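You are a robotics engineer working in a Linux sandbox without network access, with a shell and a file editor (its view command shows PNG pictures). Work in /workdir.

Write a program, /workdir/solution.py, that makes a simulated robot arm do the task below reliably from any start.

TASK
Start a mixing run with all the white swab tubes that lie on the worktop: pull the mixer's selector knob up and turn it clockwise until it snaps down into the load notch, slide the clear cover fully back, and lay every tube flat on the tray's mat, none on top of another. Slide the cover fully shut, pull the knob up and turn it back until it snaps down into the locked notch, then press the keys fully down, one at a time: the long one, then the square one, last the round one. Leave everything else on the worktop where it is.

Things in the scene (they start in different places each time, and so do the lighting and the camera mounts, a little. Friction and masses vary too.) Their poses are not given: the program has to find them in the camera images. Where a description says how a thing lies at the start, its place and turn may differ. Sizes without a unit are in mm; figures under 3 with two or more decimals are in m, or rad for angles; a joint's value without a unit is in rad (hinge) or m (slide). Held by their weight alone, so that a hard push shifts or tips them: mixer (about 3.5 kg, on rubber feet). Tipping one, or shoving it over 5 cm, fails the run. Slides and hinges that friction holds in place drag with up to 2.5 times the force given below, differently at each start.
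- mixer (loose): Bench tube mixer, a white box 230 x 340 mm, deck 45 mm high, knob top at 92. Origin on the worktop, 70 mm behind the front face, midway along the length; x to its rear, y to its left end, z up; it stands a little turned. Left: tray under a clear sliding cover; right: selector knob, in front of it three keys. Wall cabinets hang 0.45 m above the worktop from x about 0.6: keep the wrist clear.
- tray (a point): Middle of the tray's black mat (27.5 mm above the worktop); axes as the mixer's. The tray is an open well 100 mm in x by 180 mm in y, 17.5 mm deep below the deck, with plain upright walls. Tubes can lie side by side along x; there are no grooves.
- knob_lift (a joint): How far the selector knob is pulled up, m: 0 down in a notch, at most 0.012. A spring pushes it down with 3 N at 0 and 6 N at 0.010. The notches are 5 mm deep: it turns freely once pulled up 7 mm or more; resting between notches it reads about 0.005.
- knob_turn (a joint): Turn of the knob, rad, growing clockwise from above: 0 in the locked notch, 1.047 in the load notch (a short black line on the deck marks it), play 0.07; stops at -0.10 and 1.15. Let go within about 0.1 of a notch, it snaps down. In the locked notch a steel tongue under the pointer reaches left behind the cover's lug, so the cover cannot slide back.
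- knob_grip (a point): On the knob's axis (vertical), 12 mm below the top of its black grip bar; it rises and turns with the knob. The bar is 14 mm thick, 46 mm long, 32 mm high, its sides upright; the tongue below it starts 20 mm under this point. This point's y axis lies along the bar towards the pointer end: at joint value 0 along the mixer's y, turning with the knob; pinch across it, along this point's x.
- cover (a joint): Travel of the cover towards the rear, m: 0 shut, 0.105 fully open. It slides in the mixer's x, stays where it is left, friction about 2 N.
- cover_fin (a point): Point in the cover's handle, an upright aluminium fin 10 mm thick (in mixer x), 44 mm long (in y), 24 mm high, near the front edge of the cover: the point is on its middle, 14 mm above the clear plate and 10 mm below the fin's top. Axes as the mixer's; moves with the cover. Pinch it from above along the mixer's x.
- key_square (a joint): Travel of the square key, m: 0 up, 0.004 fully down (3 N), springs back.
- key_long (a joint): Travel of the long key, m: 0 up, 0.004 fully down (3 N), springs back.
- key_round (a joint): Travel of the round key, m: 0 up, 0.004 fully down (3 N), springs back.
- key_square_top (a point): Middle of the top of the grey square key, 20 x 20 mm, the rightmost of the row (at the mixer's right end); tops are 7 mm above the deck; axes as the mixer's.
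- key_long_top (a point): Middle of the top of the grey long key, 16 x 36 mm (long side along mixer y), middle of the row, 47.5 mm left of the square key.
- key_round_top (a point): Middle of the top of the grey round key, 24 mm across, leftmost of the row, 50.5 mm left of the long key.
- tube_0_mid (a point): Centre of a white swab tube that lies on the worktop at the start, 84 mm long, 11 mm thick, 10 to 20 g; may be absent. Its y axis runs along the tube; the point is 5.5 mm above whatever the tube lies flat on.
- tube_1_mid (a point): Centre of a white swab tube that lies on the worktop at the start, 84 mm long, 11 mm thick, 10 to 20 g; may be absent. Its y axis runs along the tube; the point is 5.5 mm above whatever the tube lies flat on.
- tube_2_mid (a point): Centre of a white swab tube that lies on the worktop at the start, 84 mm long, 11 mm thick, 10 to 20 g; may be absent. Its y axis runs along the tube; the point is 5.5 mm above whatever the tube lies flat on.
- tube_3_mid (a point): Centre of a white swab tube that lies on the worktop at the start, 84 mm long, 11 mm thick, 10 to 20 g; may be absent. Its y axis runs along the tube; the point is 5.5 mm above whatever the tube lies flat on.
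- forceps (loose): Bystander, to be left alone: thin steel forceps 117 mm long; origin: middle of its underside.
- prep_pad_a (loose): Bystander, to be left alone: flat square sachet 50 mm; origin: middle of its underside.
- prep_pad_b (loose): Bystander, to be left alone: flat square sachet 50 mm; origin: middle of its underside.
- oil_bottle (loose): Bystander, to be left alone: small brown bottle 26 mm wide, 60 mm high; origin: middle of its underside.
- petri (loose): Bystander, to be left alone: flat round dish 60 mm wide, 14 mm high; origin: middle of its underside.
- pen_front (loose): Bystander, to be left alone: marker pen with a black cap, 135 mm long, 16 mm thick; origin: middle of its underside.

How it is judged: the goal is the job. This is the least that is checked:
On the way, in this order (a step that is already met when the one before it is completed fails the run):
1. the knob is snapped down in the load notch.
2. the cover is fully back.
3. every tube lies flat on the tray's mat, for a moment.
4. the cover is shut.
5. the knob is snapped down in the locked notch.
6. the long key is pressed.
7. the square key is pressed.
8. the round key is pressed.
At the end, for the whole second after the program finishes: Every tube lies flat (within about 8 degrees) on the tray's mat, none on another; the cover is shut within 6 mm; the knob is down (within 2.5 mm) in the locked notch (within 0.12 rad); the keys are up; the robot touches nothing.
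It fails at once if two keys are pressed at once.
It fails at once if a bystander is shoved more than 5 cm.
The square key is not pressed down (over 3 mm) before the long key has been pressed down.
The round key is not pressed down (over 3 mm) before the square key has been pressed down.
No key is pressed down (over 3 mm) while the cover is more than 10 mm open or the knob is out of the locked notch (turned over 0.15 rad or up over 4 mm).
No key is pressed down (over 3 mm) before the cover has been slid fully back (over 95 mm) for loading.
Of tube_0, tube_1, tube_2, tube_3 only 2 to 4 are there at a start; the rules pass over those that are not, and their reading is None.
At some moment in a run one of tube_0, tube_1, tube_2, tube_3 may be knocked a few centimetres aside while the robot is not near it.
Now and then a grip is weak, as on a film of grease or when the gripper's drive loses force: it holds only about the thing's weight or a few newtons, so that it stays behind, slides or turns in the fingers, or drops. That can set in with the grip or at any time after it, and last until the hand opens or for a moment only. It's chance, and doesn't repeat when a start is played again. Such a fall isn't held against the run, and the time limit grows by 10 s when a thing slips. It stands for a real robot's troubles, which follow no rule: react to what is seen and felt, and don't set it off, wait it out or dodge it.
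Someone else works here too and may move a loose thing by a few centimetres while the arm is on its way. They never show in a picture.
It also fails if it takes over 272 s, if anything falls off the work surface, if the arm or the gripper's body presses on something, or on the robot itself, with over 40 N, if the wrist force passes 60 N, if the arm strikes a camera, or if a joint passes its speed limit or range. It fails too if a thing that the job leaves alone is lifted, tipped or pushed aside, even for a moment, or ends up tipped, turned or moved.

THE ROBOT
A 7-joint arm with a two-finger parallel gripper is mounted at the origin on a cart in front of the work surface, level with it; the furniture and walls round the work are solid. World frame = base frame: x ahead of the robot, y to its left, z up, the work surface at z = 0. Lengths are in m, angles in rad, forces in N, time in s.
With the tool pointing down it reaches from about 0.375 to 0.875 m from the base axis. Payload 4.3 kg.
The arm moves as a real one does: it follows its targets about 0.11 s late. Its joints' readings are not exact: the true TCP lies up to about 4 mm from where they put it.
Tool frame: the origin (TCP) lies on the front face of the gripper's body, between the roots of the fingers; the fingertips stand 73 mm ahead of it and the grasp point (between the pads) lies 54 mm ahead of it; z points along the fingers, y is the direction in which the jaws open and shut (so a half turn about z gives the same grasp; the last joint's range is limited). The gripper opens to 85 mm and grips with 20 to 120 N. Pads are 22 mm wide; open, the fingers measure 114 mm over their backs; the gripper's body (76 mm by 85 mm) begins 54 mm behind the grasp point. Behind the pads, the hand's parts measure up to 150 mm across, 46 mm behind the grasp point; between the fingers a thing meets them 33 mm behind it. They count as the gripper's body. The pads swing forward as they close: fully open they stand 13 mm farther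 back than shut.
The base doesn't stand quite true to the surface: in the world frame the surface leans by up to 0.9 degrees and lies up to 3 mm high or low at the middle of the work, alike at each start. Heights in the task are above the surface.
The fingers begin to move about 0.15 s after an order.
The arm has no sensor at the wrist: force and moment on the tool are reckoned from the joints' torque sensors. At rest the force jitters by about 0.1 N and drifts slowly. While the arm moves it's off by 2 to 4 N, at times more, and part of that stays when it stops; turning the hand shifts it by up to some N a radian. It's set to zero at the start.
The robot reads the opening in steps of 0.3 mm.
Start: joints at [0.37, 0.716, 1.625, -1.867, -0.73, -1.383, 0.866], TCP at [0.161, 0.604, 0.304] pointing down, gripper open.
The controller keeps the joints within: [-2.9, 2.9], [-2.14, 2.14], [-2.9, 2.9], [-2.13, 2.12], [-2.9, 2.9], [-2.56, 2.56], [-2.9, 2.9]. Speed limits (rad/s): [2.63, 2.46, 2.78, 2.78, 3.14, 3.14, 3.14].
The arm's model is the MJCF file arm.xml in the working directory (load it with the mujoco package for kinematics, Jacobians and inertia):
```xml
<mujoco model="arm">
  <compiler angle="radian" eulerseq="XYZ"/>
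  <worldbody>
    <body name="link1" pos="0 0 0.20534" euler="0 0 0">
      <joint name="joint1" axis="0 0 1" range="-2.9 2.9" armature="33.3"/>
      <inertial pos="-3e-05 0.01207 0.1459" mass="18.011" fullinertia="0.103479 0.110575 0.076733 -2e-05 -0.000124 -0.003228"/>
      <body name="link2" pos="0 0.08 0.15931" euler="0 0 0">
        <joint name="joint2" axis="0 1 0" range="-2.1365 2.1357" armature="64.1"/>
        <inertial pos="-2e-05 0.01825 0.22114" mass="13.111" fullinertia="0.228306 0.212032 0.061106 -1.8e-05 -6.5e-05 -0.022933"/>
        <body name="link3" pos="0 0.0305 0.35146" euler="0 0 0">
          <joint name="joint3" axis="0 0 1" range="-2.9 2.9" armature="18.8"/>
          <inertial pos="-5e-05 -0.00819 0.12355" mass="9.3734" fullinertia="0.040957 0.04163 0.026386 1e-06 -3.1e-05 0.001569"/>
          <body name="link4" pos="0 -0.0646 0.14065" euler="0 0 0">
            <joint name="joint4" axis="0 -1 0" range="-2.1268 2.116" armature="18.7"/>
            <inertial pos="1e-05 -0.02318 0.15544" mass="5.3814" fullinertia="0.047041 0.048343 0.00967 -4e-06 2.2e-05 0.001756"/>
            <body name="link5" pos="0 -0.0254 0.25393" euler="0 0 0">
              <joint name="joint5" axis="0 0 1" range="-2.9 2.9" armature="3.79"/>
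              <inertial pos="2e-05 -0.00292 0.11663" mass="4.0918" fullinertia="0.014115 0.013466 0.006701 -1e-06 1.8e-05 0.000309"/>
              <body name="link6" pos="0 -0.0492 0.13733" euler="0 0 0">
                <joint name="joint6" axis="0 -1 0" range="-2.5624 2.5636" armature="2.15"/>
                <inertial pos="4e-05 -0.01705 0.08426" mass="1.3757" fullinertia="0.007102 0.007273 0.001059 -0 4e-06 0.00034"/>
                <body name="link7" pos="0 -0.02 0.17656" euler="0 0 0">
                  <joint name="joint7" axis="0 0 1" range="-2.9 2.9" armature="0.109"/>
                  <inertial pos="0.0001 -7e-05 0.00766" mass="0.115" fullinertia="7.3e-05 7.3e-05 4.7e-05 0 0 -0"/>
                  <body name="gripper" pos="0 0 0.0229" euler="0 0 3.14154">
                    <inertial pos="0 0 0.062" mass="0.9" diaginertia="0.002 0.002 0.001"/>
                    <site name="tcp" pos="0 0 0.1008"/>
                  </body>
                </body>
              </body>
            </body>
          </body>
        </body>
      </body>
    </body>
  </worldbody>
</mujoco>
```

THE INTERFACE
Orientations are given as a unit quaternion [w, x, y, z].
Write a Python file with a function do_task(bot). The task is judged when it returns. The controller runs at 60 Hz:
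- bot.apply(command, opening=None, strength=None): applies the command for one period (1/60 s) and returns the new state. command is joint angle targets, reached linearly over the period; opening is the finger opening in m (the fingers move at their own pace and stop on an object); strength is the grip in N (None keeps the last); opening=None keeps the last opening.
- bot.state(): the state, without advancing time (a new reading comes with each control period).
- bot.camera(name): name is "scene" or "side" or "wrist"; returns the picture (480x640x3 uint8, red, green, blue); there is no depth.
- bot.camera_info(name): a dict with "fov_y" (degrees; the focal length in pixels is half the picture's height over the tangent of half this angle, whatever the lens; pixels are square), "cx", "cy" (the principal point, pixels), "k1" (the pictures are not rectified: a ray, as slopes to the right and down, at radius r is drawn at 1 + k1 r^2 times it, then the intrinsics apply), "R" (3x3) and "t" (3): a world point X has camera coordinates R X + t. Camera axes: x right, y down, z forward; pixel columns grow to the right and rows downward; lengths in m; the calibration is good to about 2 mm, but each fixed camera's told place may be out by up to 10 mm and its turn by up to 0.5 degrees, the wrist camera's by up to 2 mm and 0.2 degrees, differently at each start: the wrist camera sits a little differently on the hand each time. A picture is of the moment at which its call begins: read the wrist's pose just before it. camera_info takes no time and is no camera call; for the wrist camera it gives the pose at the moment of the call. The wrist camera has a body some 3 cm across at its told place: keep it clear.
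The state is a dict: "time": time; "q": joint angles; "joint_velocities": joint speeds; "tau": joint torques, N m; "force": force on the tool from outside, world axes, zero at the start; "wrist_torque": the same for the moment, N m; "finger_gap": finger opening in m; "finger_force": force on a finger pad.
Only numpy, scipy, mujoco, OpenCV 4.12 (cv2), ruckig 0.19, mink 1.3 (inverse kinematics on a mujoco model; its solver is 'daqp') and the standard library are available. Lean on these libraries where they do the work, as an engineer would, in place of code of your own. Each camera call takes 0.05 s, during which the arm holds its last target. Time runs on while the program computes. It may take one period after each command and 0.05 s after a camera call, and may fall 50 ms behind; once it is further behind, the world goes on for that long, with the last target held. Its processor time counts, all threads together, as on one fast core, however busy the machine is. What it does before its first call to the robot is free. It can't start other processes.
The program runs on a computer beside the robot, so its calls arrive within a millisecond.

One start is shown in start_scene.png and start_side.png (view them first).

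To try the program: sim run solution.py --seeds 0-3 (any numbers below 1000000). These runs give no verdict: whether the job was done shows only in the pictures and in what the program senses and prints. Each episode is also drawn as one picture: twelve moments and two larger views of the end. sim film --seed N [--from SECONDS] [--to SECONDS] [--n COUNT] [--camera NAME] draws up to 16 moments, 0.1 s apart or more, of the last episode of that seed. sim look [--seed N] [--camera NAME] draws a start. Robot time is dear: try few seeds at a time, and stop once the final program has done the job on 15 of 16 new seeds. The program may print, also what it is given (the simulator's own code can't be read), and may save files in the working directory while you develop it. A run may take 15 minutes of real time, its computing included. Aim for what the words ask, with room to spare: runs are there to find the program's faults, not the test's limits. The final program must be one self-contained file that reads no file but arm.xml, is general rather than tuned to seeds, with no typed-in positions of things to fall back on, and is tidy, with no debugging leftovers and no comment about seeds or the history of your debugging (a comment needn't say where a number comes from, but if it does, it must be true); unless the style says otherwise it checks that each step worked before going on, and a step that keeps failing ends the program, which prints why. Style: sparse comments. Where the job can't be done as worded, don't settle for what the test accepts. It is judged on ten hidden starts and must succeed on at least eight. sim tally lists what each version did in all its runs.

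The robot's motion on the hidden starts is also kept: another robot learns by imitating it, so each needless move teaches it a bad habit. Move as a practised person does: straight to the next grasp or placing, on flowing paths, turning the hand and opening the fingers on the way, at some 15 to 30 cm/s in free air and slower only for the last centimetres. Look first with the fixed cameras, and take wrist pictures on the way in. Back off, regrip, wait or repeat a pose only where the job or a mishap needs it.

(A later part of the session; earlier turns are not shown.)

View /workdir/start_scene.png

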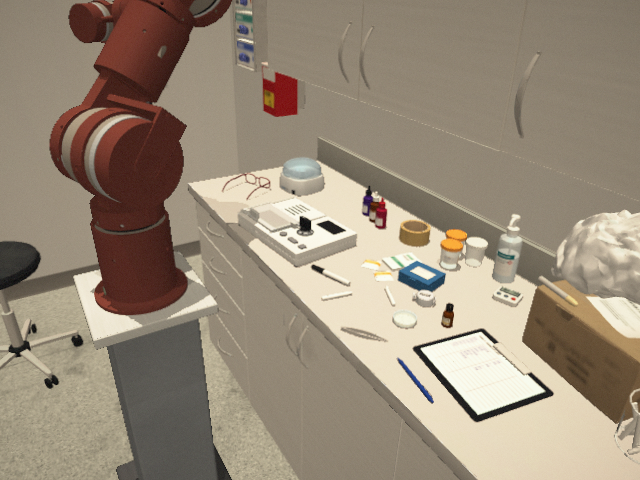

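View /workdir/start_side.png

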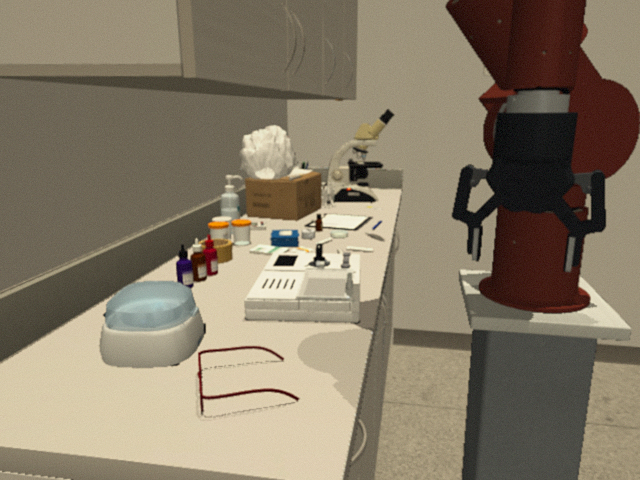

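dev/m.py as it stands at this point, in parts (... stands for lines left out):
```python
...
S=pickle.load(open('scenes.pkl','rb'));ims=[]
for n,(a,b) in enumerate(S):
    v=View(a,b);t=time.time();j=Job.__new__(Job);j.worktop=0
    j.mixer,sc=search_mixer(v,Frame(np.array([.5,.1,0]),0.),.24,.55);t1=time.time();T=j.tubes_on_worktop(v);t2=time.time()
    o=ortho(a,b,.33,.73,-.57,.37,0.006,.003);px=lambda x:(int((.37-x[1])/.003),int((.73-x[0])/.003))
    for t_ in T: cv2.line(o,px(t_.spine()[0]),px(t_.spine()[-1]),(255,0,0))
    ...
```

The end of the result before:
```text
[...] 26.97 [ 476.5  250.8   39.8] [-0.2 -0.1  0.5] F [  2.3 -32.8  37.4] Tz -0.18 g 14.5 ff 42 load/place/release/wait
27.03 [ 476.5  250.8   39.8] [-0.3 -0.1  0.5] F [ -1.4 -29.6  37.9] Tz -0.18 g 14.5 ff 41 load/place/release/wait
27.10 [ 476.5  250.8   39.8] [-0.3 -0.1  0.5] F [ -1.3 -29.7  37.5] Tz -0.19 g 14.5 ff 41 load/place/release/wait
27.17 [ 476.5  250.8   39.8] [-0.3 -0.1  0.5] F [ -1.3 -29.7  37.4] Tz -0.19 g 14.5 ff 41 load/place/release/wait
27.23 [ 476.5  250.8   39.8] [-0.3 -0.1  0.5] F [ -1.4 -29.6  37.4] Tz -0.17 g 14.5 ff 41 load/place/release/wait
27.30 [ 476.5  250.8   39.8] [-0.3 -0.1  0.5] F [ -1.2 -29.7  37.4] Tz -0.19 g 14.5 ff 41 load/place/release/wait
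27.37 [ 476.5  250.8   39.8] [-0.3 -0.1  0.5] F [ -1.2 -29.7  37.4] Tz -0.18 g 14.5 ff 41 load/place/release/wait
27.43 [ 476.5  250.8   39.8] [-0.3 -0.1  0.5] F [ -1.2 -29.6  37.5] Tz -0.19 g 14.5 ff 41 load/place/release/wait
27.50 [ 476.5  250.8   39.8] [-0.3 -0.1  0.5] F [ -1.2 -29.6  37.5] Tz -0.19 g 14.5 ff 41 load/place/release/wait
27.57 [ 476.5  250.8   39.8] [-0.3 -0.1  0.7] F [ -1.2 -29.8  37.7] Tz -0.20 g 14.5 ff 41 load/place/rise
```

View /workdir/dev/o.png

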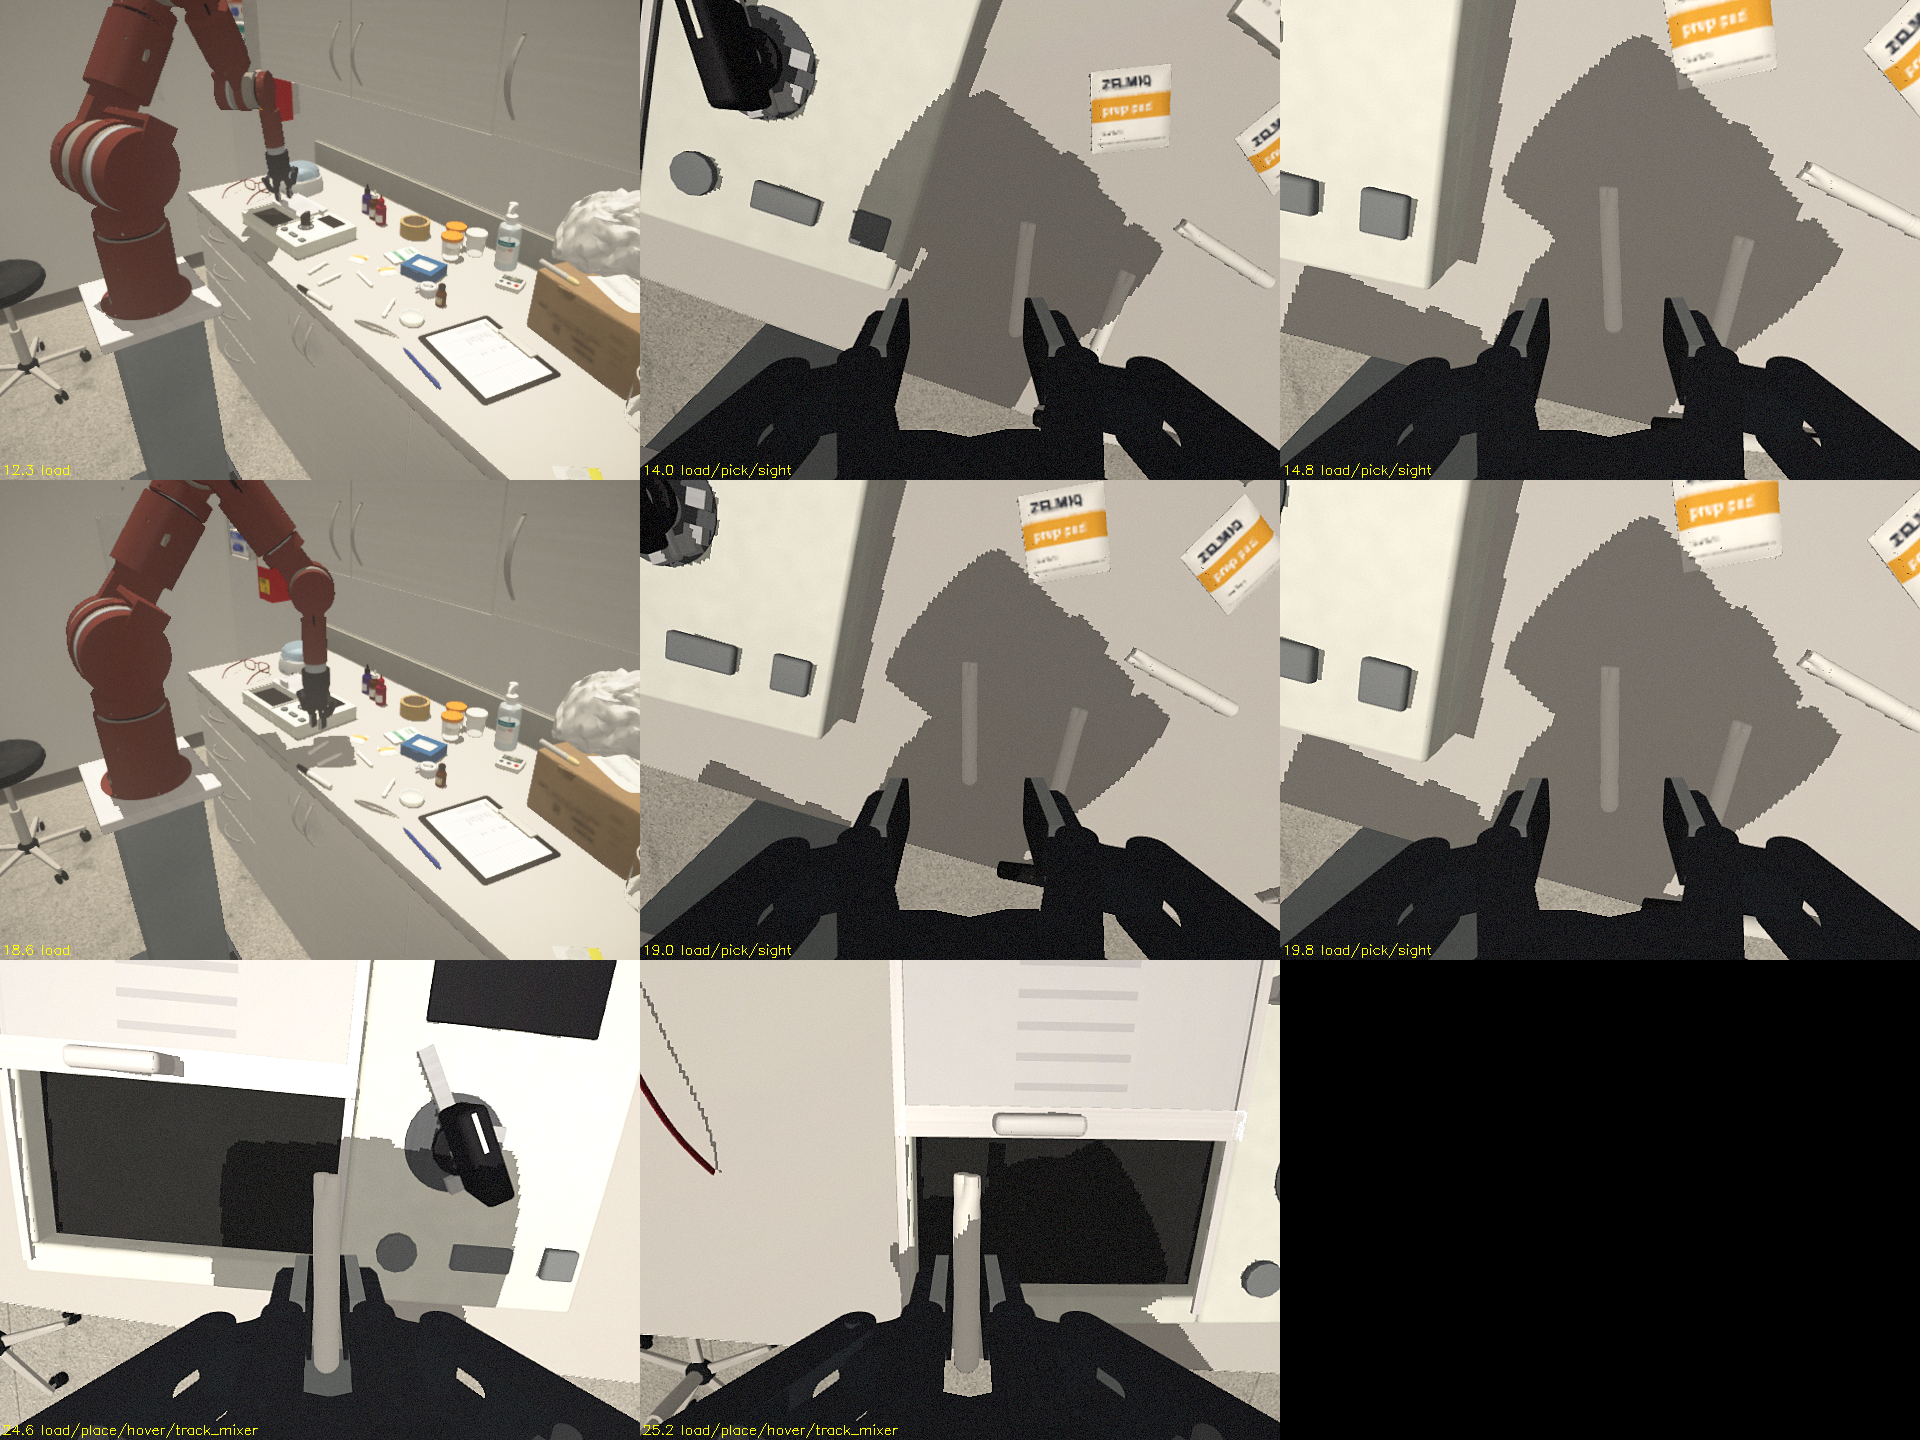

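```bash
cd /workdir/dev; cat > t.py <<'E'
from common import *
from solution import *
L,S=load(4702155);ims=[]
for s in S[-2:]:
    v=mk(s);f=Frame(*s['mixer']);g=fit_mixer(v,f,True);print(f,g,fit_mixer(v,f,False))
    for z in(MAT,DECK):
        res=.0003;x1,y1=.09,.185
        X,Y=np.meshgrid(np.arange(x1,-.075,-res),np.arange(y1,-.1,-res),indexing='ij')
        im=np.clip(v.sample(f.world(np.stack([X,Y,X*0+z],-1)),v.image)[0]*1.3,0,255).astype(np.uint8)
        for x in(-.05,.05): r=int((x1-x)/res);cv2.line(im,(0,r),(1000,r),(255,0,0))
        for y in(-.015,.165): r=int((y1-y)/res);cv2.line(im,(r,0),(r,1000),(255,0,0))
        ims.append(im)
save('o',np.vstack([np.hstack(ims[:2]),np.hstack(ims[2:])]))
E
python t.py; python tr.py 4702155 22.3 24.5 8
```

View /workdir/dev/o.png

```text
Frame(p=array([ 0.48348483,  0.11093307, -0.00062474]), yaw=np.float64(0.05883863558059441)) Frame(p=array([ 4.84694071e-01,  1.10695184e-01, -3.07724573e-04]), yaw=np.float64(0.05833723332718291)) Frame(p=array([ 4.84712598e-01,  1.10678435e-01, -3.83564393e-04]), yaw=np.float64(0.058136374251887044))
Frame(p=array([ 4.84694071e-01,  1.10695184e-01, -3.07724573e-04]), yaw=np.float64(0.05833723332718291)) Frame(p=array([ 0.48393551,  0.11054496, -0.00085833]), yaw=np.float64(0.058485168397604995)) Frame(p=array([ 0.48393469,  0.11057706, -0.00077287]), yaw=np.float64(0.05850826433206112))
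22.30 [ 447.3 -147.4   13.4] [ 0.2  0.3 -0.3] F [ 3.2 -1.3 -0.1] Tz -0.17 g 24.2 ff 0 load/pick
22.43 [ 447.3 -147.4   13.0] [ 0.3  0.2 -0.3] F [ 3.8 -1.0  3.6] Tz -0.16 g 24.2 ff 2 load/pick
22.57 [ 447.3 -147.4   12.9] [-0.0  0.0  1.5] F [ 3.4 -0.7 16.2] Tz -0.17 g 24.2 ff 8 load/pick/grip/wait
22.70 [ 447.5 -147.7   13.1] [-0.3  0.3  1.9] F [  3.5   0.3  55.3] Tz -0.09 g 16.1 ff 29 load/pick/grip/wait
22.83 [ 447.8 -147.8   13.3] [-0.5  0.4  1.9] F [ 0.6 -3.9 24.0] Tz -0.14 g 10.0 ff 47 load/place/rise
22.97 [ 448.0 -147.7   13.5] [-0.7  0.3  5.0] F [ 3.4 -1.6 -1.2] Tz -0.16 g 10.0 ff 27 load/place/rise
23.10 [ 448.4 -148.2   17.4] [-1.2  0.8 11.7] F [ 3.6 -2.4 -2.4] Tz -0.16 g 10.6 ff 11 load/place/rise
23.23 [ 449.0 -149.2   31.6] [-1.8  1.8 16.9] F [ 2.2 -1.2 -2.4] Tz -0.11 g 10.6 ff 10 load/place/rise
23.37 [ 450.4 -149.5   55.3] [-3.0  4.3 18.5] F [ 2.7 -2.5 -2.5] Tz -0.11 g 10.6 ff 10 load/place/hover
23.50 [ 450.6 -145.7   82.2] [-2.6  8.9 15.7] F [ 2.9 -2.8 -1.8] Tz -0.13 g 10.6 ff 10 load/place/hover
23.63 [ 449.3 -135.4  105.6] [  0.0  17.2   9.0] F [ 2.4 -5.5 -1.7] Tz -0.13 g 10.6 ff 10 load/place/hover
23.77 [ 449.2 -115.2  120.4] [  2.1  25.9   2.1] F [ 2.5 -5.0 -1.3] Tz -0.13 g 10.6 ff 10 load/place/hover
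23.90 [451.5 -85.5 126.4] [ 2.2 31.2 -2.0] F [ 2.7 -4.3 -1.8] Tz -0.14 g 10.6 ff 10 load/place/hover
24.03 [455.3 -48.3 127.9] [ 1.1 31.2 -3.6] F [ 4.6 -4.5 -1.5] Tz -0.23 g 10.6 ff 10 load/place/hover
24.17 [457.7 -10.8 128.0] [ 1.3 31.0 -3.6] F [ 3.6 -4.7 -0.2] Tz -0.18 g 10.6 ff 10 load/place/hover
24.30 [ 458.5   25.2  126.4] [ 3.2 32.3 -2.1] F [ 2.8 -5.7 -1.1] Tz -0.18 g 10.6 ff 10 load/place/hover
24.43 [ 461.1   62.5  125.5] [ 3.1 32.2 -1.1] F [ 2.8 -5.7  0.2] Tz -0.14 g 10.6 ff 10 load/place/hover
```

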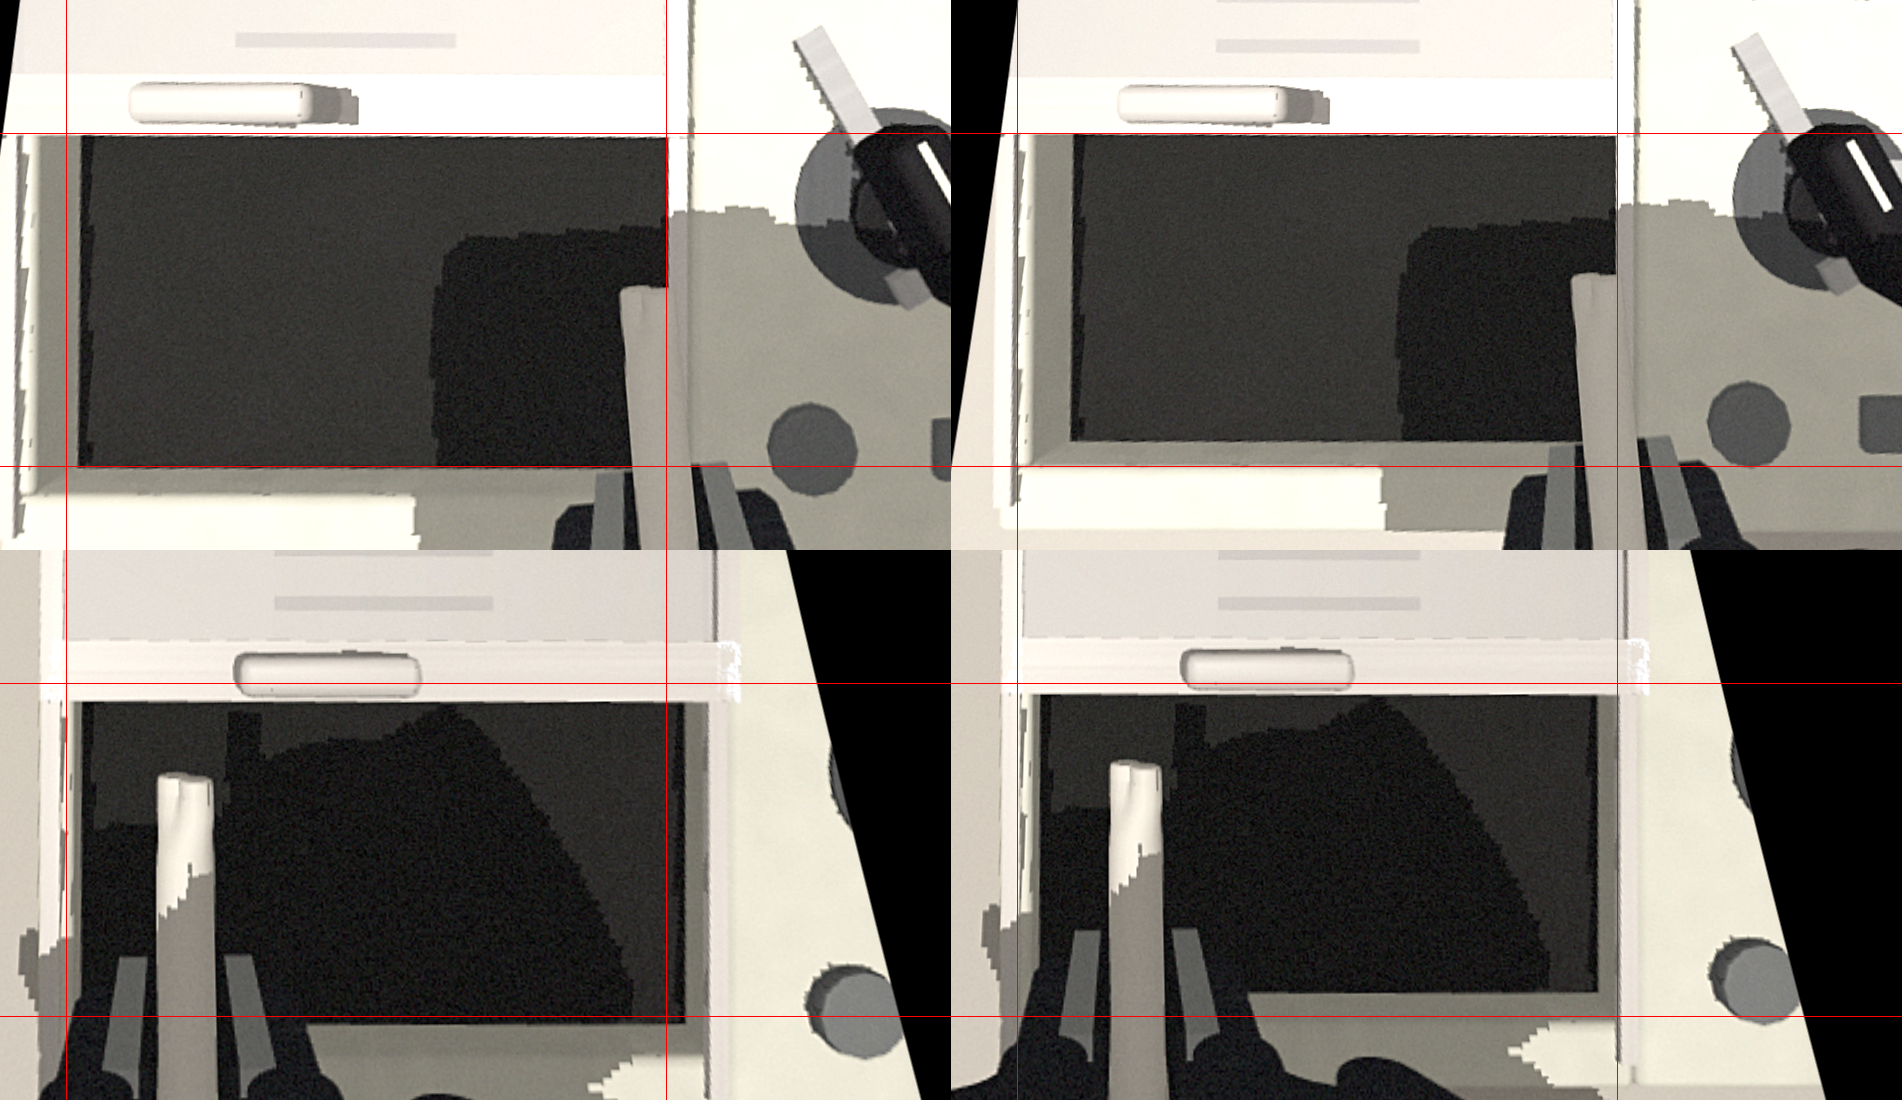

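```bash
cd /workdir/dev; python - <<'E'
from ed import *
between("PINCH, TIP,","# The mixer","""PINCH, TIP, PINCH_TO_WRIST = 0.0663, 0.010, 0.366
SPEED_LIMITS = np.array([2.63, 2.46, 2.78, 2.78, 3.14, 3.14, 3.14])
SERVO_LAG, INERTIA_LEAD = 0.103, 0.004
FAST, NEAR = 0.28, 0.14
YAW_RANGE = (-1.9, 1.3)

""")
rep("TRAY = (-0.050, 0.050, -0.015, 0.165)","TRAY = (-0.050, 0.0485, -0.020, 0.160)")
rep("box_edges(0, 0.075, 0.100, 0.180, MAT)","box_edges(0, 0.070, 0.100, 0.180, MAT)")
rep("mat = mat[mat[:, 3] < 1][::2]","mat = mat[(mat[:, 3] < 1) & (mat[:, 4] > -1)]")
rep("COVER_TRAVEL, KEY_TRAVEL = 0.105, 0.004\n","COVER_STRIP = (-0.0565, -0.040)\nCOVER_TRAVEL, KEY_TRAVEL = 0.105, 0.004\n")
rep("TUBE_LENGTH, TUBE_RADIUS = 0.084, 0.0055\n","TUBE_LENGTH, TUBE_RADIUS = 0.084, 0.0055\nTIP_CLEARANCE = 0.0028\n")
rep("self.opening = self.strength = self.drift = None","self.opening = self.strength = self.drift = None\n        self.trim, self.trail = np.zeros(3), deque([np.r_[self.state[\"time\"], p]], maxlen=12)")
rep("from dataclasses","from collections import deque\nfrom dataclasses")
between("        p, (yaw, lean_x, lean_y, elbow) =","        self.hand_task.set_target","""        # Joint friction leaves the hand a few mm off its path; the trim takes up most of that.
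        trail = np.array(self.trail)
        due = [np.interp(self.state["time"] - SERVO_LAG, trail[:, 0], c) for c in trail.T[1:]]
        self.trim += (1.5 * np.clip(due - self.p, -0.005, 0.005) - self.trim) * DT / 0.25
        p, (yaw, lean_x, lean_y, elbow) = self.pose[:3] + lead + self.trim, self.pose[3:]
        lean_x = min(lean_x, max(lean_x, 0) - self.cabinet_lean(self.pose))
        axes = hand_axes(yaw, (lean_x, lean_y))
""")
rep("self.state = self.bot.apply(self.config.q, self.opening, self.strength)\n","""self.state = self.bot.apply(self.config.q, self.opening, self.strength)
        self.trail.extend([np.r_[self.state["time"] - DT, self.trail[-1][1:]], np.r_[self.state["time"], self.pose[:3]]])
""")
rep("maxlen=12","maxlen=24")
rep("self.elbow(p) + elbow","self.elbow(self.pose) + elbow")
rep("class Arm:","""def hand_axes(yaw, lean):
    return Rotation.from_rotvec([-lean[1], lean[0], 0]).as_matrix() @ rz(yaw) @ np.diag([1, -1, -1])


class Arm:""")
rep("self.goal, self.strokes = np.r_[self.p, self.pose[3:]], []","self.goal, self.strokes, self.trim = np.r_[self.p, self.pose[3:]], [], np.zeros(3)\n        self.trail = deque([np.r_[self.state[\"time\"], self.goal[:3]]], maxlen=24)")
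between("    def push(","# ---------------------------------------------------------------- pictures",'''    def lower(self, p, limit=8):
        """Comes down to p; stops and returns False if something resists with `limit` newtons."""
        start = self.force[2]
        self.move(p, speed=NEAR)
        blocked = self.run(0.05, lambda: self.force[2] - start > limit)
        if blocked:
            self.stop()
            self.goal[2] += 0.001
        return not blocked

    def push(self, p, direction, limit, creep):
        """Moves almost to p and creeps on; True once resisted by `limit` newtons more than on the way."""
        history = []

        def resisted():
            history.append(-self.force @ direction)
            return history[-1] - np.median(history[-60:]) > limit

        self.move(p - 0.0025 * direction, speed=NEAR)
        hit = self.run(0.1, resisted)
        if not hit:
            self.move(p + 0.0035 * direction, speed=creep)
            hit = self.run(0, resisted) or self.wait(0.2, resisted)
        if hit:
            self.stop()
        return hit

    def grip(self, strength, meanwhile=None):
        self.opening, self.strength = 0.0, strength
        gaps = [self.gap]

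        def still():
            gaps.append(self.gap)
            return len(gaps) > 4 and gaps[0] - gaps[-1] > 0.002 and gaps[-4] - gaps[-1] < 4e-4

        self.step()
        if meanwhile:
            meanwhile()
        self.wait(1.0, still)
        return self.gap

    def release(self, opening, meanwhile=None):
        clear = min(self.gap + 0.004, opening - 0.001)
        self.opening = opening
        self.step()
        if meanwhile:
            meanwhile()
        self.wait(0.8, lambda: self.gap > clear)


''')
rep("""# ---------------------------------------------------------------- the tubes
""",'''def read_cover(view, mixer):
    """Travel of the cover from the opaque strip along its front edge; None if that is not seen."""
    x = np.arange(-0.065, 0.075, 0.0005)
    points = np.stack(np.broadcast_arrays(x, np.linspace(-0.005, 0.150, 32)[:, None], COVER_TOP), -1)
    shade, free = view.sample(mixer.world(points), view.shade)
    steps = np.clip(shade[:, 4:] - shade[:, :-4], -0.3, 0.6)
    free = free[:, 4:] & free[:, :-4]
    rise = (steps * free).sum(0) / np.maximum(free.sum(0), 6)
    travel = np.arange(-0.002, COVER_TRAVEL + 0.003, 0.0005)
    score = np.interp(COVER_STRIP[0] + travel, x[2:-2], rise) - np.interp(COVER_STRIP[1] + travel, x[2:-2], rise)
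    return travel[score > 0.8 * score.max()].mean() if score.max() > 0.06 else None


# ---------------------------------------------------------------- the tubes
''')
between("    if view.far:\n        # Bare","def find_tubes",'''    if view.far:
        # Bare worktop, a little darker than the tube, shows beyond one end and along one side.
        def bare(lift):
            return ((lift > 0.025) & (lift < 0.4)).mean() > 0.7

        top, green = np.median(level[columns]), colour[..., 1] - red
        if not (any(bare(top - level[end]) for end in ends)
                and any(bare((level - blue[side * v > 13])[:, core]) for side in (-1, 1))
                and (green - np.median(green[24, columns]) > 0.15).mean() < 0.03):
            return None
    return tube


''')
between("def spacing(",None,'''def spacing(a, b):
    return np.linalg.norm(a[:, None, :2] - b[None, :, :2], axis=2).min()


def held_offset(view, hand, axes):
    """How far the held tube's middle lies ahead of the pinch point, from its end against the mat."""
    along = np.arange(0.014, 0.062, 0.0005)
    points = hand + along[:, None] * axes[:, 0] + (TIP + TIP_CLEARANCE - TUBE_RADIUS) * axes[:, 2]
    shade = view.sample(points[None], view.shade)[0][0]
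    fall = shade[:-4] - shade[4:]
    return along[fall > 0.8 * fall.max() and 2:-2] if False else (
        along[2:-2][fall > 0.8 * fall.max()].mean() - TUBE_LENGTH / 2 if fall.max() > 0.7 else None)


def hand_clearance(obstacles, p, axes, opening):
    """Least distance from the hand at p to the tops of the obstacles."""
    x, y, z = ((obstacles - p) @ axes).T
    height = TIP - z
    half_x = np.interp(height, [0, 0.030, 0.036, 0.068, 0.074], [0.009, 0.011, 0.020, 0.020, 0.038])
    half_y = opening / 2 + np.interp(height, [0, 0.012, 0.038, 0.046, 0.090], [0.007, 0.015, 0.016, 0.031, 0.054])
    return np.maximum(np.maximum(abs(x) - half_x, abs(y) - half_y), -3 * height).min()


def mixer_obstacles(knob_angle):
    """Points on top of whatever stands up on the mixer with its cover open."""
    def outline(box, z):
        return box_edges((box[0] + box[1]) / 2, (box[2] + box[3]) / 2, box[1] - box[0], box[3] - box[2], z)[:, :3]

    knob = np.vstack([outline((-0.007, 0.007, -0.023, 0.023), KNOB_TOP), outline((-0.004, 0.004, 0, 0.052), 0.060)])
    return np.vstack([outline(BODY, DECK), outline(TRAY, COVER_TOP), knob @ rz(-knob_angle).T + [*KNOB[:2], 0],
                      arc_edges(*KNOB[:2], 0.024, 0.056)[:, :3], DECK_EDGES[DECK_EDGES[:, 2] == KEY_TOP, :3],
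                      box_edges(FIN[0] + COVER_TRAVEL, FIN[1], 0.010, 0.044, 0.076)[:, :3]])


# ---------------------------------------------------------------- the job

class Job:
    def __init__(self, bot):
        self.bot, self.arm, self.shift = bot, Arm(bot), np.zeros(3)
        self.shift = mount_error(self.look())
        self.cover_open, self.knob_angle = False, LOCKED
        view = self.look("scene")
        self.mixer, match = search_mixer(view, Frame(np.array([0.52, 0.10, 0.0]), 0.0), 0.21, 0.5)
        if match < 0.15:
            raise Failure("the mixer is not in sight")
        self.waiting, self.in_tray, self.not_tubes, self.owed = [], [], [], 0
        self.note(view)

    def look(self, name="wrist"):
        info = self.bot.camera_info(name)
        if name == "wrist":
            return View(self.bot.camera(name), info, self.arm.gap, self.shift)
        return View(self.bot.camera(name), info)

    def track_mixer(self):
        """Takes a wrist picture and updates the mixer's pose; returns the view if that worked."""
        view = self.look()
        frame = fit_mixer(view, self.mixer, self.cover_open)
        if not frame or apart(frame.p, self.mixer.p) > 0.003:
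            guess, _ = search_mixer(view, self.mixer, 0.06, 0.2, self.cover_open)
            frame = fit_mixer(view, guess, self.cover_open)
        if not frame:
            return None
        self.mixer = frame
        return view

    def hover(self, point, turn, lean=(0, 0), until=None):
        """Heads for a point over the mixer, looking on the way in. Returns the last view,
        or None if `until` came true first."""
        arm = self.arm
        cruise = max(point[2], min(arm.goal[2] - self.mixer.p[2], CARRY))

        def head(height, left=None):
            arm.move(self.mixer.world([point[0], point[1], height]), self.mixer.yaw + turn, lean)
            return left is not None and arm.run(left, until)

        head(cruise)
        if arm.time_left > 1.6:
            if arm.run(0.8, until):
                return None
            self.track_mixer()
        if head(cruise, 0.4):
            return None
        for attempt in range(1, 5):
            if head(point[2], 0.2):
                return None
            before, view = self.mixer.world(point), self.track_mixer()
            if view and apart(before, self.mixer.world(point)) < 0.008:
                head(point[2])
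                return view
            if not view:
                head(cruise + 0.04 * attempt, 0)
                self.track_mixer()
            head(cruise, 0.2)
        raise Failure("the mixer cannot be made out")

    def rise(self, height, clear, until=None):
        """Starts up to a height over the worktop and returns once the hand is above `clear`."""
        arm, base = self.arm, self.mixer.p[2]
        arm.move(np.r_[arm.goal[:2], base + height])
        arm.run(0, lambda: arm.pose[2] > base + clear or (until and until()))

    # -- knob, cover and keys

    def knob_is_at(self, view, angle):
        reading = view and read_knob(view, self.mixer)
        if reading:
            self.knob_angle = reading[0]
        return bool(reading) and abs(reading[0] - angle) < 0.11 and reading[1] < 0.0035

    def turn_knob(self, target):
        arm = self.arm

        def lean(angle):
            """The lean turns with the knob, so that the pads do not twist on the bar."""
            return -arm.cabinet_lean(self.mixer.world(KNOB + 0.01 * UP)) * np.array([1, np.tan(LOAD / 2 - angle)])

        def give_way():
            return np.r_[0.0003 * (arm.force[:2] - np.clip(arm.force[:2], -5, 5)), 0]

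        for _ in range(6):
            arm.opening = 0.040
            view = self.hover(np.r_[KNOB[:2], CARRY], np.pi / 2 - self.knob_angle, lean(self.knob_angle))
            if self.knob_is_at(view, target):
                return
            arm.move(yaw=self.mixer.yaw + np.pi / 2 - self.knob_angle, lean=lean(self.knob_angle))
            if arm.lower(self.mixer.world(KNOB)) and 0.011 < arm.grip(30) < 0.023:
                resting = 0.005 if LOCKED + 0.12 < self.knob_angle < LOAD - 0.12 else 0.0
                arm.drift = give_way
                arm.move(np.r_[arm.goal[:2], arm.p[2] + 0.0097 - resting], speed=0.08)
                arm.run()
                torque = arm.state["wrist_torque"][2]
                arm.move(yaw=self.mixer.yaw + np.pi / 2 - target, lean=lean(target), speed=0.2)
                if arm.run(0.1, lambda: abs(arm.state["wrist_torque"][2] - torque) > 0.6):
                    arm.brake()
                else:
                    arm.move(arm.goal[:3] - 0.003 * UP, speed=0.08)
                    arm.run(0.15)
                arm.drift = None
            arm.release(0.040)
            self.rise(CARRY, KNOB_TOP + TIP + 0.01)
            if self.knob_is_at(self.track_mixer(), target):
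                return
            print("the knob is not in its notch; trying again")
        raise Failure("the knob does not go into its notch")

    def slide_cover(self, travel, end):
        arm = self.arm
        for _ in range(4):
            arm.opening = 0.034
            lean = arm.cabinet_lean(self.mixer.world(FIN + [COVER_TRAVEL, 0, 0]))
            seen = read_cover(self.hover(FIN + [travel, 0, 0.045], np.pi / 2, (-lean, 0)), self.mixer)
            if seen is not None and abs(seen - travel) > 0.003:
                travel = seen
                arm.move(self.mixer.world(FIN + [travel, 0, 0.045]))
                arm.run(0.2)
            stopped = False
            if arm.lower(self.mixer.world(FIN + [travel, 0, 0])):
                # Snug, not tight: squeezed, the fin would pass the arm's path errors on to the mixer.
                snug = 0.012 + 0.02 * lean
                arm.opening, arm.strength = snug, 20
                arm.wait(0.6, lambda: arm.gap < snug + 0.002)
                direction = rz(self.mixer.yaw)[:, 0] * np.sign(end - COVER_TRAVEL / 2)
                stopped = arm.push(self.mixer.world(FIN + [end, 0, 0]) + 0.001 * direction, direction, 5, 0.012)
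                travel = np.clip(self.mixer.local(arm.p)[0] - FIN[0], 0, COVER_TRAVEL)
            arm.release(0.034)
            self.cover_open = travel > COVER_TRAVEL - 0.005
            self.rise(CARRY, 0.1)
            view = self.track_mixer()
            seen = view and read_cover(view, self.mixer)
            if seen is not None:
                travel = seen
            if abs(travel - end) < 0.003 and (stopped or seen is not None):
                return
            print("the cover is not at its stop; trying again")
        raise Failure("the cover does not reach its stop")

    def press(self, name):
        arm, top = self.arm, np.r_[KEYS[name], KEY_TOP + TIP]
        arm.opening = 0.0
        for _ in range(3):
            self.hover(top + 0.022 * UP, min(np.pi / 2, 1.5 - self.mixer.yaw))
            bottom = self.mixer.world(top - KEY_TRAVEL * UP)
            stopped = arm.push(bottom, -UP, 6, 0.004)
            height = arm.p[2] - bottom[2]
            arm.wait(0.1)
            self.rise(top[2] + 0.022, top[2] + 0.010)
            if stopped and abs(height) < 0.002:
                return
            print(f"the {name} key did not go down; trying again")
        raise Failure(f"the {name} key does not go down")

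    # -- finding tubes

    def floor(self, p):
        """Height of what a tube at p would lie on."""
        local = self.mixer.local(p)
        if outside(local, BODY) > 0:
            return self.mixer.p[2] + WORKTOP_SLOPE @ (p - self.mixer.p)[:2]
        return self.mixer.p[2] + (MAT if outside(local, TRAY) < 0 else COVER_TOP if outside(local, OPEN_COVER) < 0 else DECK)

    def tubes_near(self, view, p, half_x, half_y):
        """Tubes around p that lie at p's level."""
        def plausible(tube):
            if abs(self.floor(tube.p) + TUBE_RADIUS - p[2]) > 0.009:
                return False
            sight_line = tube.p + (view.eye - tube.p) * (DECK - p[2]) / (view.eye[2] - p[2])
            return p[2] > MAT / 2 or outside(self.mixer.local(sight_line), BODY) > (0.01 if view.far else 0.003)

        return find_tubes(view, Frame(p, 0.0), half_x, half_y, plausible)

    def note(self, view):
        """Brings the list of tubes that wait on the worktop up to date."""
        centre = np.array([0.53, -0.20, 0.0]) if view.far else np.r_[view.eye[:2], 0]
        centre[2] = self.mixer.p[2] + TUBE_RADIUS
        found = self.tubes_near(view, centre, *((0.20, 0.38) if view.far else (0.20, 0.20)))
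        found = [t for t in found if all(apart(t.p, p) > 0.02 for p in self.not_tubes)]
        unmatched = list(self.waiting)
        for reach in (0.025, 0.07):
            for tube in found:
                twin = min(unmatched, key=lambda t: apart(t.p, tube.p), default=None)
                if twin and apart(twin.p, tube.p) < reach and not hasattr(tube, "twin"):
                    tube.twin = unmatched.pop([t is twin for t in unmatched].index(True))
        self.waiting = found + unmatched

    def check_tray(self, view):
        middle = self.mixer.world([0, (TRAY[2] + TRAY[3]) / 2, MAT + TUBE_RADIUS])
        self.in_tray = find_tubes(view, Frame(middle, self.mixer.yaw), 0.09, 0.13,
                                  lambda tube: outside(self.mixer.local(tube.p), TRAY) < 0)

    def misplaced(self):
        """A tube in the tray that rests on the rim or on another tube."""
        for tube in self.in_tray:
            if outside(self.mixer.local(tube.spine()), TRAY).max() > 0.003:
                return tube
        crossed = [a for a in self.in_tray for b in self.in_tray if a is not b and spacing(a.spine(), b.spine()) < 0.006]
        return max(crossed, key=lambda t: abs(np.sin(t.yaw - self.mixer.yaw)), default=None)

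    # -- moving tubes

    def plan_grasp(self, tube, opening):
        """Pinch point, yaw and lean: at the tube's middle and upright, unless something is in the way."""
        yaws = [y for y in tube.yaw % np.pi + np.pi * np.arange(-2, 2) if YAW_RANGE[0] <= y <= YAW_RANGE[1]]
        yaw = min(yaws, key=lambda y: abs(y - self.arm.goal[3]))
        obstacles, (along, across, _) = self.mixer.world(mixer_obstacles(self.knob_angle)), rz(yaw).T
        options = []
        for tilt in (0, -0.15, 0.15):
            for offset in (0, -0.008, 0.008, -0.016, 0.016, -0.024, 0.024):
                p = np.r_[tube.p[:2], self.floor(tube.p) + TIP + TIP_CLEARANCE] + offset * along
                lean = tilt * across[:2]
                p[:2] += 0.007 * lean
                p[2] += 0.015 * abs(tilt - self.arm.cabinet_lean(p) * across[0])
                room = min(hand_clearance(obstacles, p, hand_axes(yaw, lean), opening), 0.004)
                options.append((room - 0.05 * abs(offset) - 0.01 * abs(tilt), p, yaw, lean))
                if len(options) == 1 and room == 0.004:
                    return options[0][1:]
        return max(options, key=lambda option: option[0])[1:]

    def pick(self, tube):
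        """Grips the tube; returns how far its middle is ahead of the pinch point, or None."""
        arm, opening = self.arm, 0.023
        level = self.floor(tube.p)
        self.waiting = [t for t in self.waiting if t is not tube]
        arm.opening, guess, views, sighted = 0.046, tube, [], False
        for height, left in ((max(CARRY, level + 0.1), 0.25), (level + 0.078, 0.15)):
            p, yaw, lean = self.plan_grasp(tube, opening)
            arm.move(np.r_[p[:2], height], yaw, lean)
            for _ in range(3):
                arm.run(left)
                views.append(self.look())
                found = self.tubes_near(views[-1], np.r_[tube.p[:2], level + TUBE_RADIUS], 0.105, 0.105)
                match = min(found, key=lambda t: apart(t.p, tube.p) + 0.02 * abs(np.sin(t.yaw - tube.yaw)), default=None)
                if not match or apart(match.p, tube.p) > 0.07:
                    break
                tube, sighted = match, True
                p, yaw, lean = self.plan_grasp(tube, opening)
                settled = apart(p, arm.goal) < (0.03 if height >= CARRY else 0.012) and abs(yaw - arm.goal[3]) < 0.3
                if settled:
                    break
                arm.move(np.r_[p[:2], height], yaw, lean)
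        if not sighted:
            print("no tube here after all")
            self.not_tubes.append(guess.p)
            self.owed -= 1
            return None
        arm.opening = opening
        arm.move(np.r_[p[:2], arm.goal[2]], yaw, lean)
        arm.lower(p)
        gap = arm.grip(20, lambda: self.note(views[0]))
        self.waiting = [t for t in self.waiting if apart(t.p, tube.p) > 0.012]
        self.in_tray = [t for t in self.in_tray if t is not guess]
        if 0.008 < gap < 0.0135:
            return (tube.p - p) @ rz(yaw)[:, 0]
        print("the fingers missed the tube")
        self.waiting.append(tube)
        arm.release(max(opening, gap + 0.006))
        return None

    def free_place(self):
        """The leftmost place in the tray with room for the fingers, else the roomiest."""
        places = [Frame(np.array([-0.001, y, 0]), 0.0) for y in np.arange(0.129, 0.008, -0.004)]
        places += [Frame(np.array([x, y, 0]), np.pi / 2) for y in (0.105, 0.07, 0.04) for x in (-0.02, 0.005)]
        taken = [self.mixer.local(tube.spine()) for tube in self.in_tray]
        return max(places, key=lambda place: min([0.029] + [spacing(place.spine(), other) for other in taken]))

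    def place(self, offset):
        """Lays the held tube on the mat; False if it is lost on the way."""
        arm = self.arm

        def dropped():
            return arm.gap < 0.006

        self.rise(CARRY, self.mixer.local(arm.p)[2] + 0.02 + 0.02 * (arm.p[2] > MAT), dropped)
        spot = self.free_place()
        view = not dropped() and self.hover(spot.world([-offset, 0, CARRY]), spot.yaw, until=dropped)
        if not view:
            return False
        seen = held_offset(view, *arm.hand())
        print('held',seen,offset)
        if seen is not None and abs(seen - offset) > 0.003:
            offset = seen
        arm.lower(self.mixer.world(spot.world([-offset, 0, MAT + TIP + TIP_CLEARANCE + 0.0015])), 10)
        arm.release(0.019, lambda: self.note(self.look("scene")))
        self.rise(CARRY, COVER_TOP + TIP)
        arm.opening = 0.046
        arm.run(0.25)
        self.check_tray(self.track_mixer() or self.look())
        print('tray',[(self.mixer.local(t.p).round(3)[:2].tolist(),round(float(t.yaw-self.mixer.yaw),2)) for t in self.in_tray])
        return True

    def load(self):
        arm = self.arm
        self.note(self.look("scene"))
        for _ in range(14):
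            tube = self.misplaced() or min(self.waiting, key=lambda t: apart(t.p, self.mixer.p), default=None)
            if not tube:
                return
            offset = self.pick(tube)
            if offset is not None and self.place(offset):
                continue
            if offset is not None:
                print("the tube slipped")
                arm.brake()
                arm.opening = 0.046
            self.rise(CARRY, CARRY - 0.01)
            self.note(self.look("scene"))
        raise Failure("the tubes cannot be loaded")

    def run(self):
        self.turn_knob(LOAD)
        self.slide_cover(0.0, COVER_TRAVEL)
        self.load()
        self.slide_cover(COVER_TRAVEL, 0.0)
        self.turn_knob(LOCKED)
        for name in KEYS:
            self.press(name)
        self.rise(CARRY, CARRY)


def do_task(bot):
    try:
        Job(bot).run()
    except Failure as reason:
        print(f"Stopped: {reason}.")
''')
between("    return along[fall >","\n\ndef hand_clearance","    return along[2:-2][fall > 0.8 * fall.max()].mean() - TUBE_LENGTH / 2 if fall.max() > 0.7 else None\n")
rep("DECK, MAT,","OPEN_COVER = (0.0485, 0.160, -0.020, 0.170)\nDECK, MAT,")
rep("UP = np","WORKTOP_SLOPE = np.array([0.0, 0.0])\nUP = np")
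rep("@dataclass\n","@dataclass(eq=False)\n")
done()
E
cat > touch.py <<'E'
_pick=Job.pick;_low=Arm.lower
def pick(self,t):
    def low(a,p,limit=8):
        _low(a,p+[0,0,.002]);a.wait(.3);f0=a.force[2];a.move(p-[0,0,.008],speed=.003);a.run(0,lambda:a.force[2]-f0>2.5)
        print('touch',a.p.round(4),'rel',round((a.p[2]-TIP-self.floor(a.p))*1e3,1),'mixer',self.mixer.p.round(4));a.stop();a.move(a.goal[:3]+[0,0,.003]);a.wait(.6)
    Arm.lower=low
    try: return _pick(self,t)
    finally: Arm.lower=_low
Job.pick=pick
E
sed -i 's/\.063\*R/.0663*R/' common.py
sed -i 's/j.worktop=0/j.waiting=[];j.not_tubes=[]/; s/T=j.tubes_on_worktop(v)/j.note(v);T=j.waiting/; s/\[.5,.1,0\]),0.),.24,.55/[.52,.1,0]),0.),.21,.5/' m.py; python m.py >/dev/null && ./go 0 dev/touch.py
```

View /workdir/dev/o.png

```text
seed 0: stopped at 9.47 s: the force at the wrist passed 60 N (9.47 s, 0.2 s of it while the program computed)
  peaks (forces smoothed over 0.04 s; joint_speed as a share of its limit): {'wrist_N': 84.7, 'joint_speed': 0.45}
  printed:
    log 4702155
seed 0 drawn, picture: /workdir/pics/film_16_0.png
1 run
```

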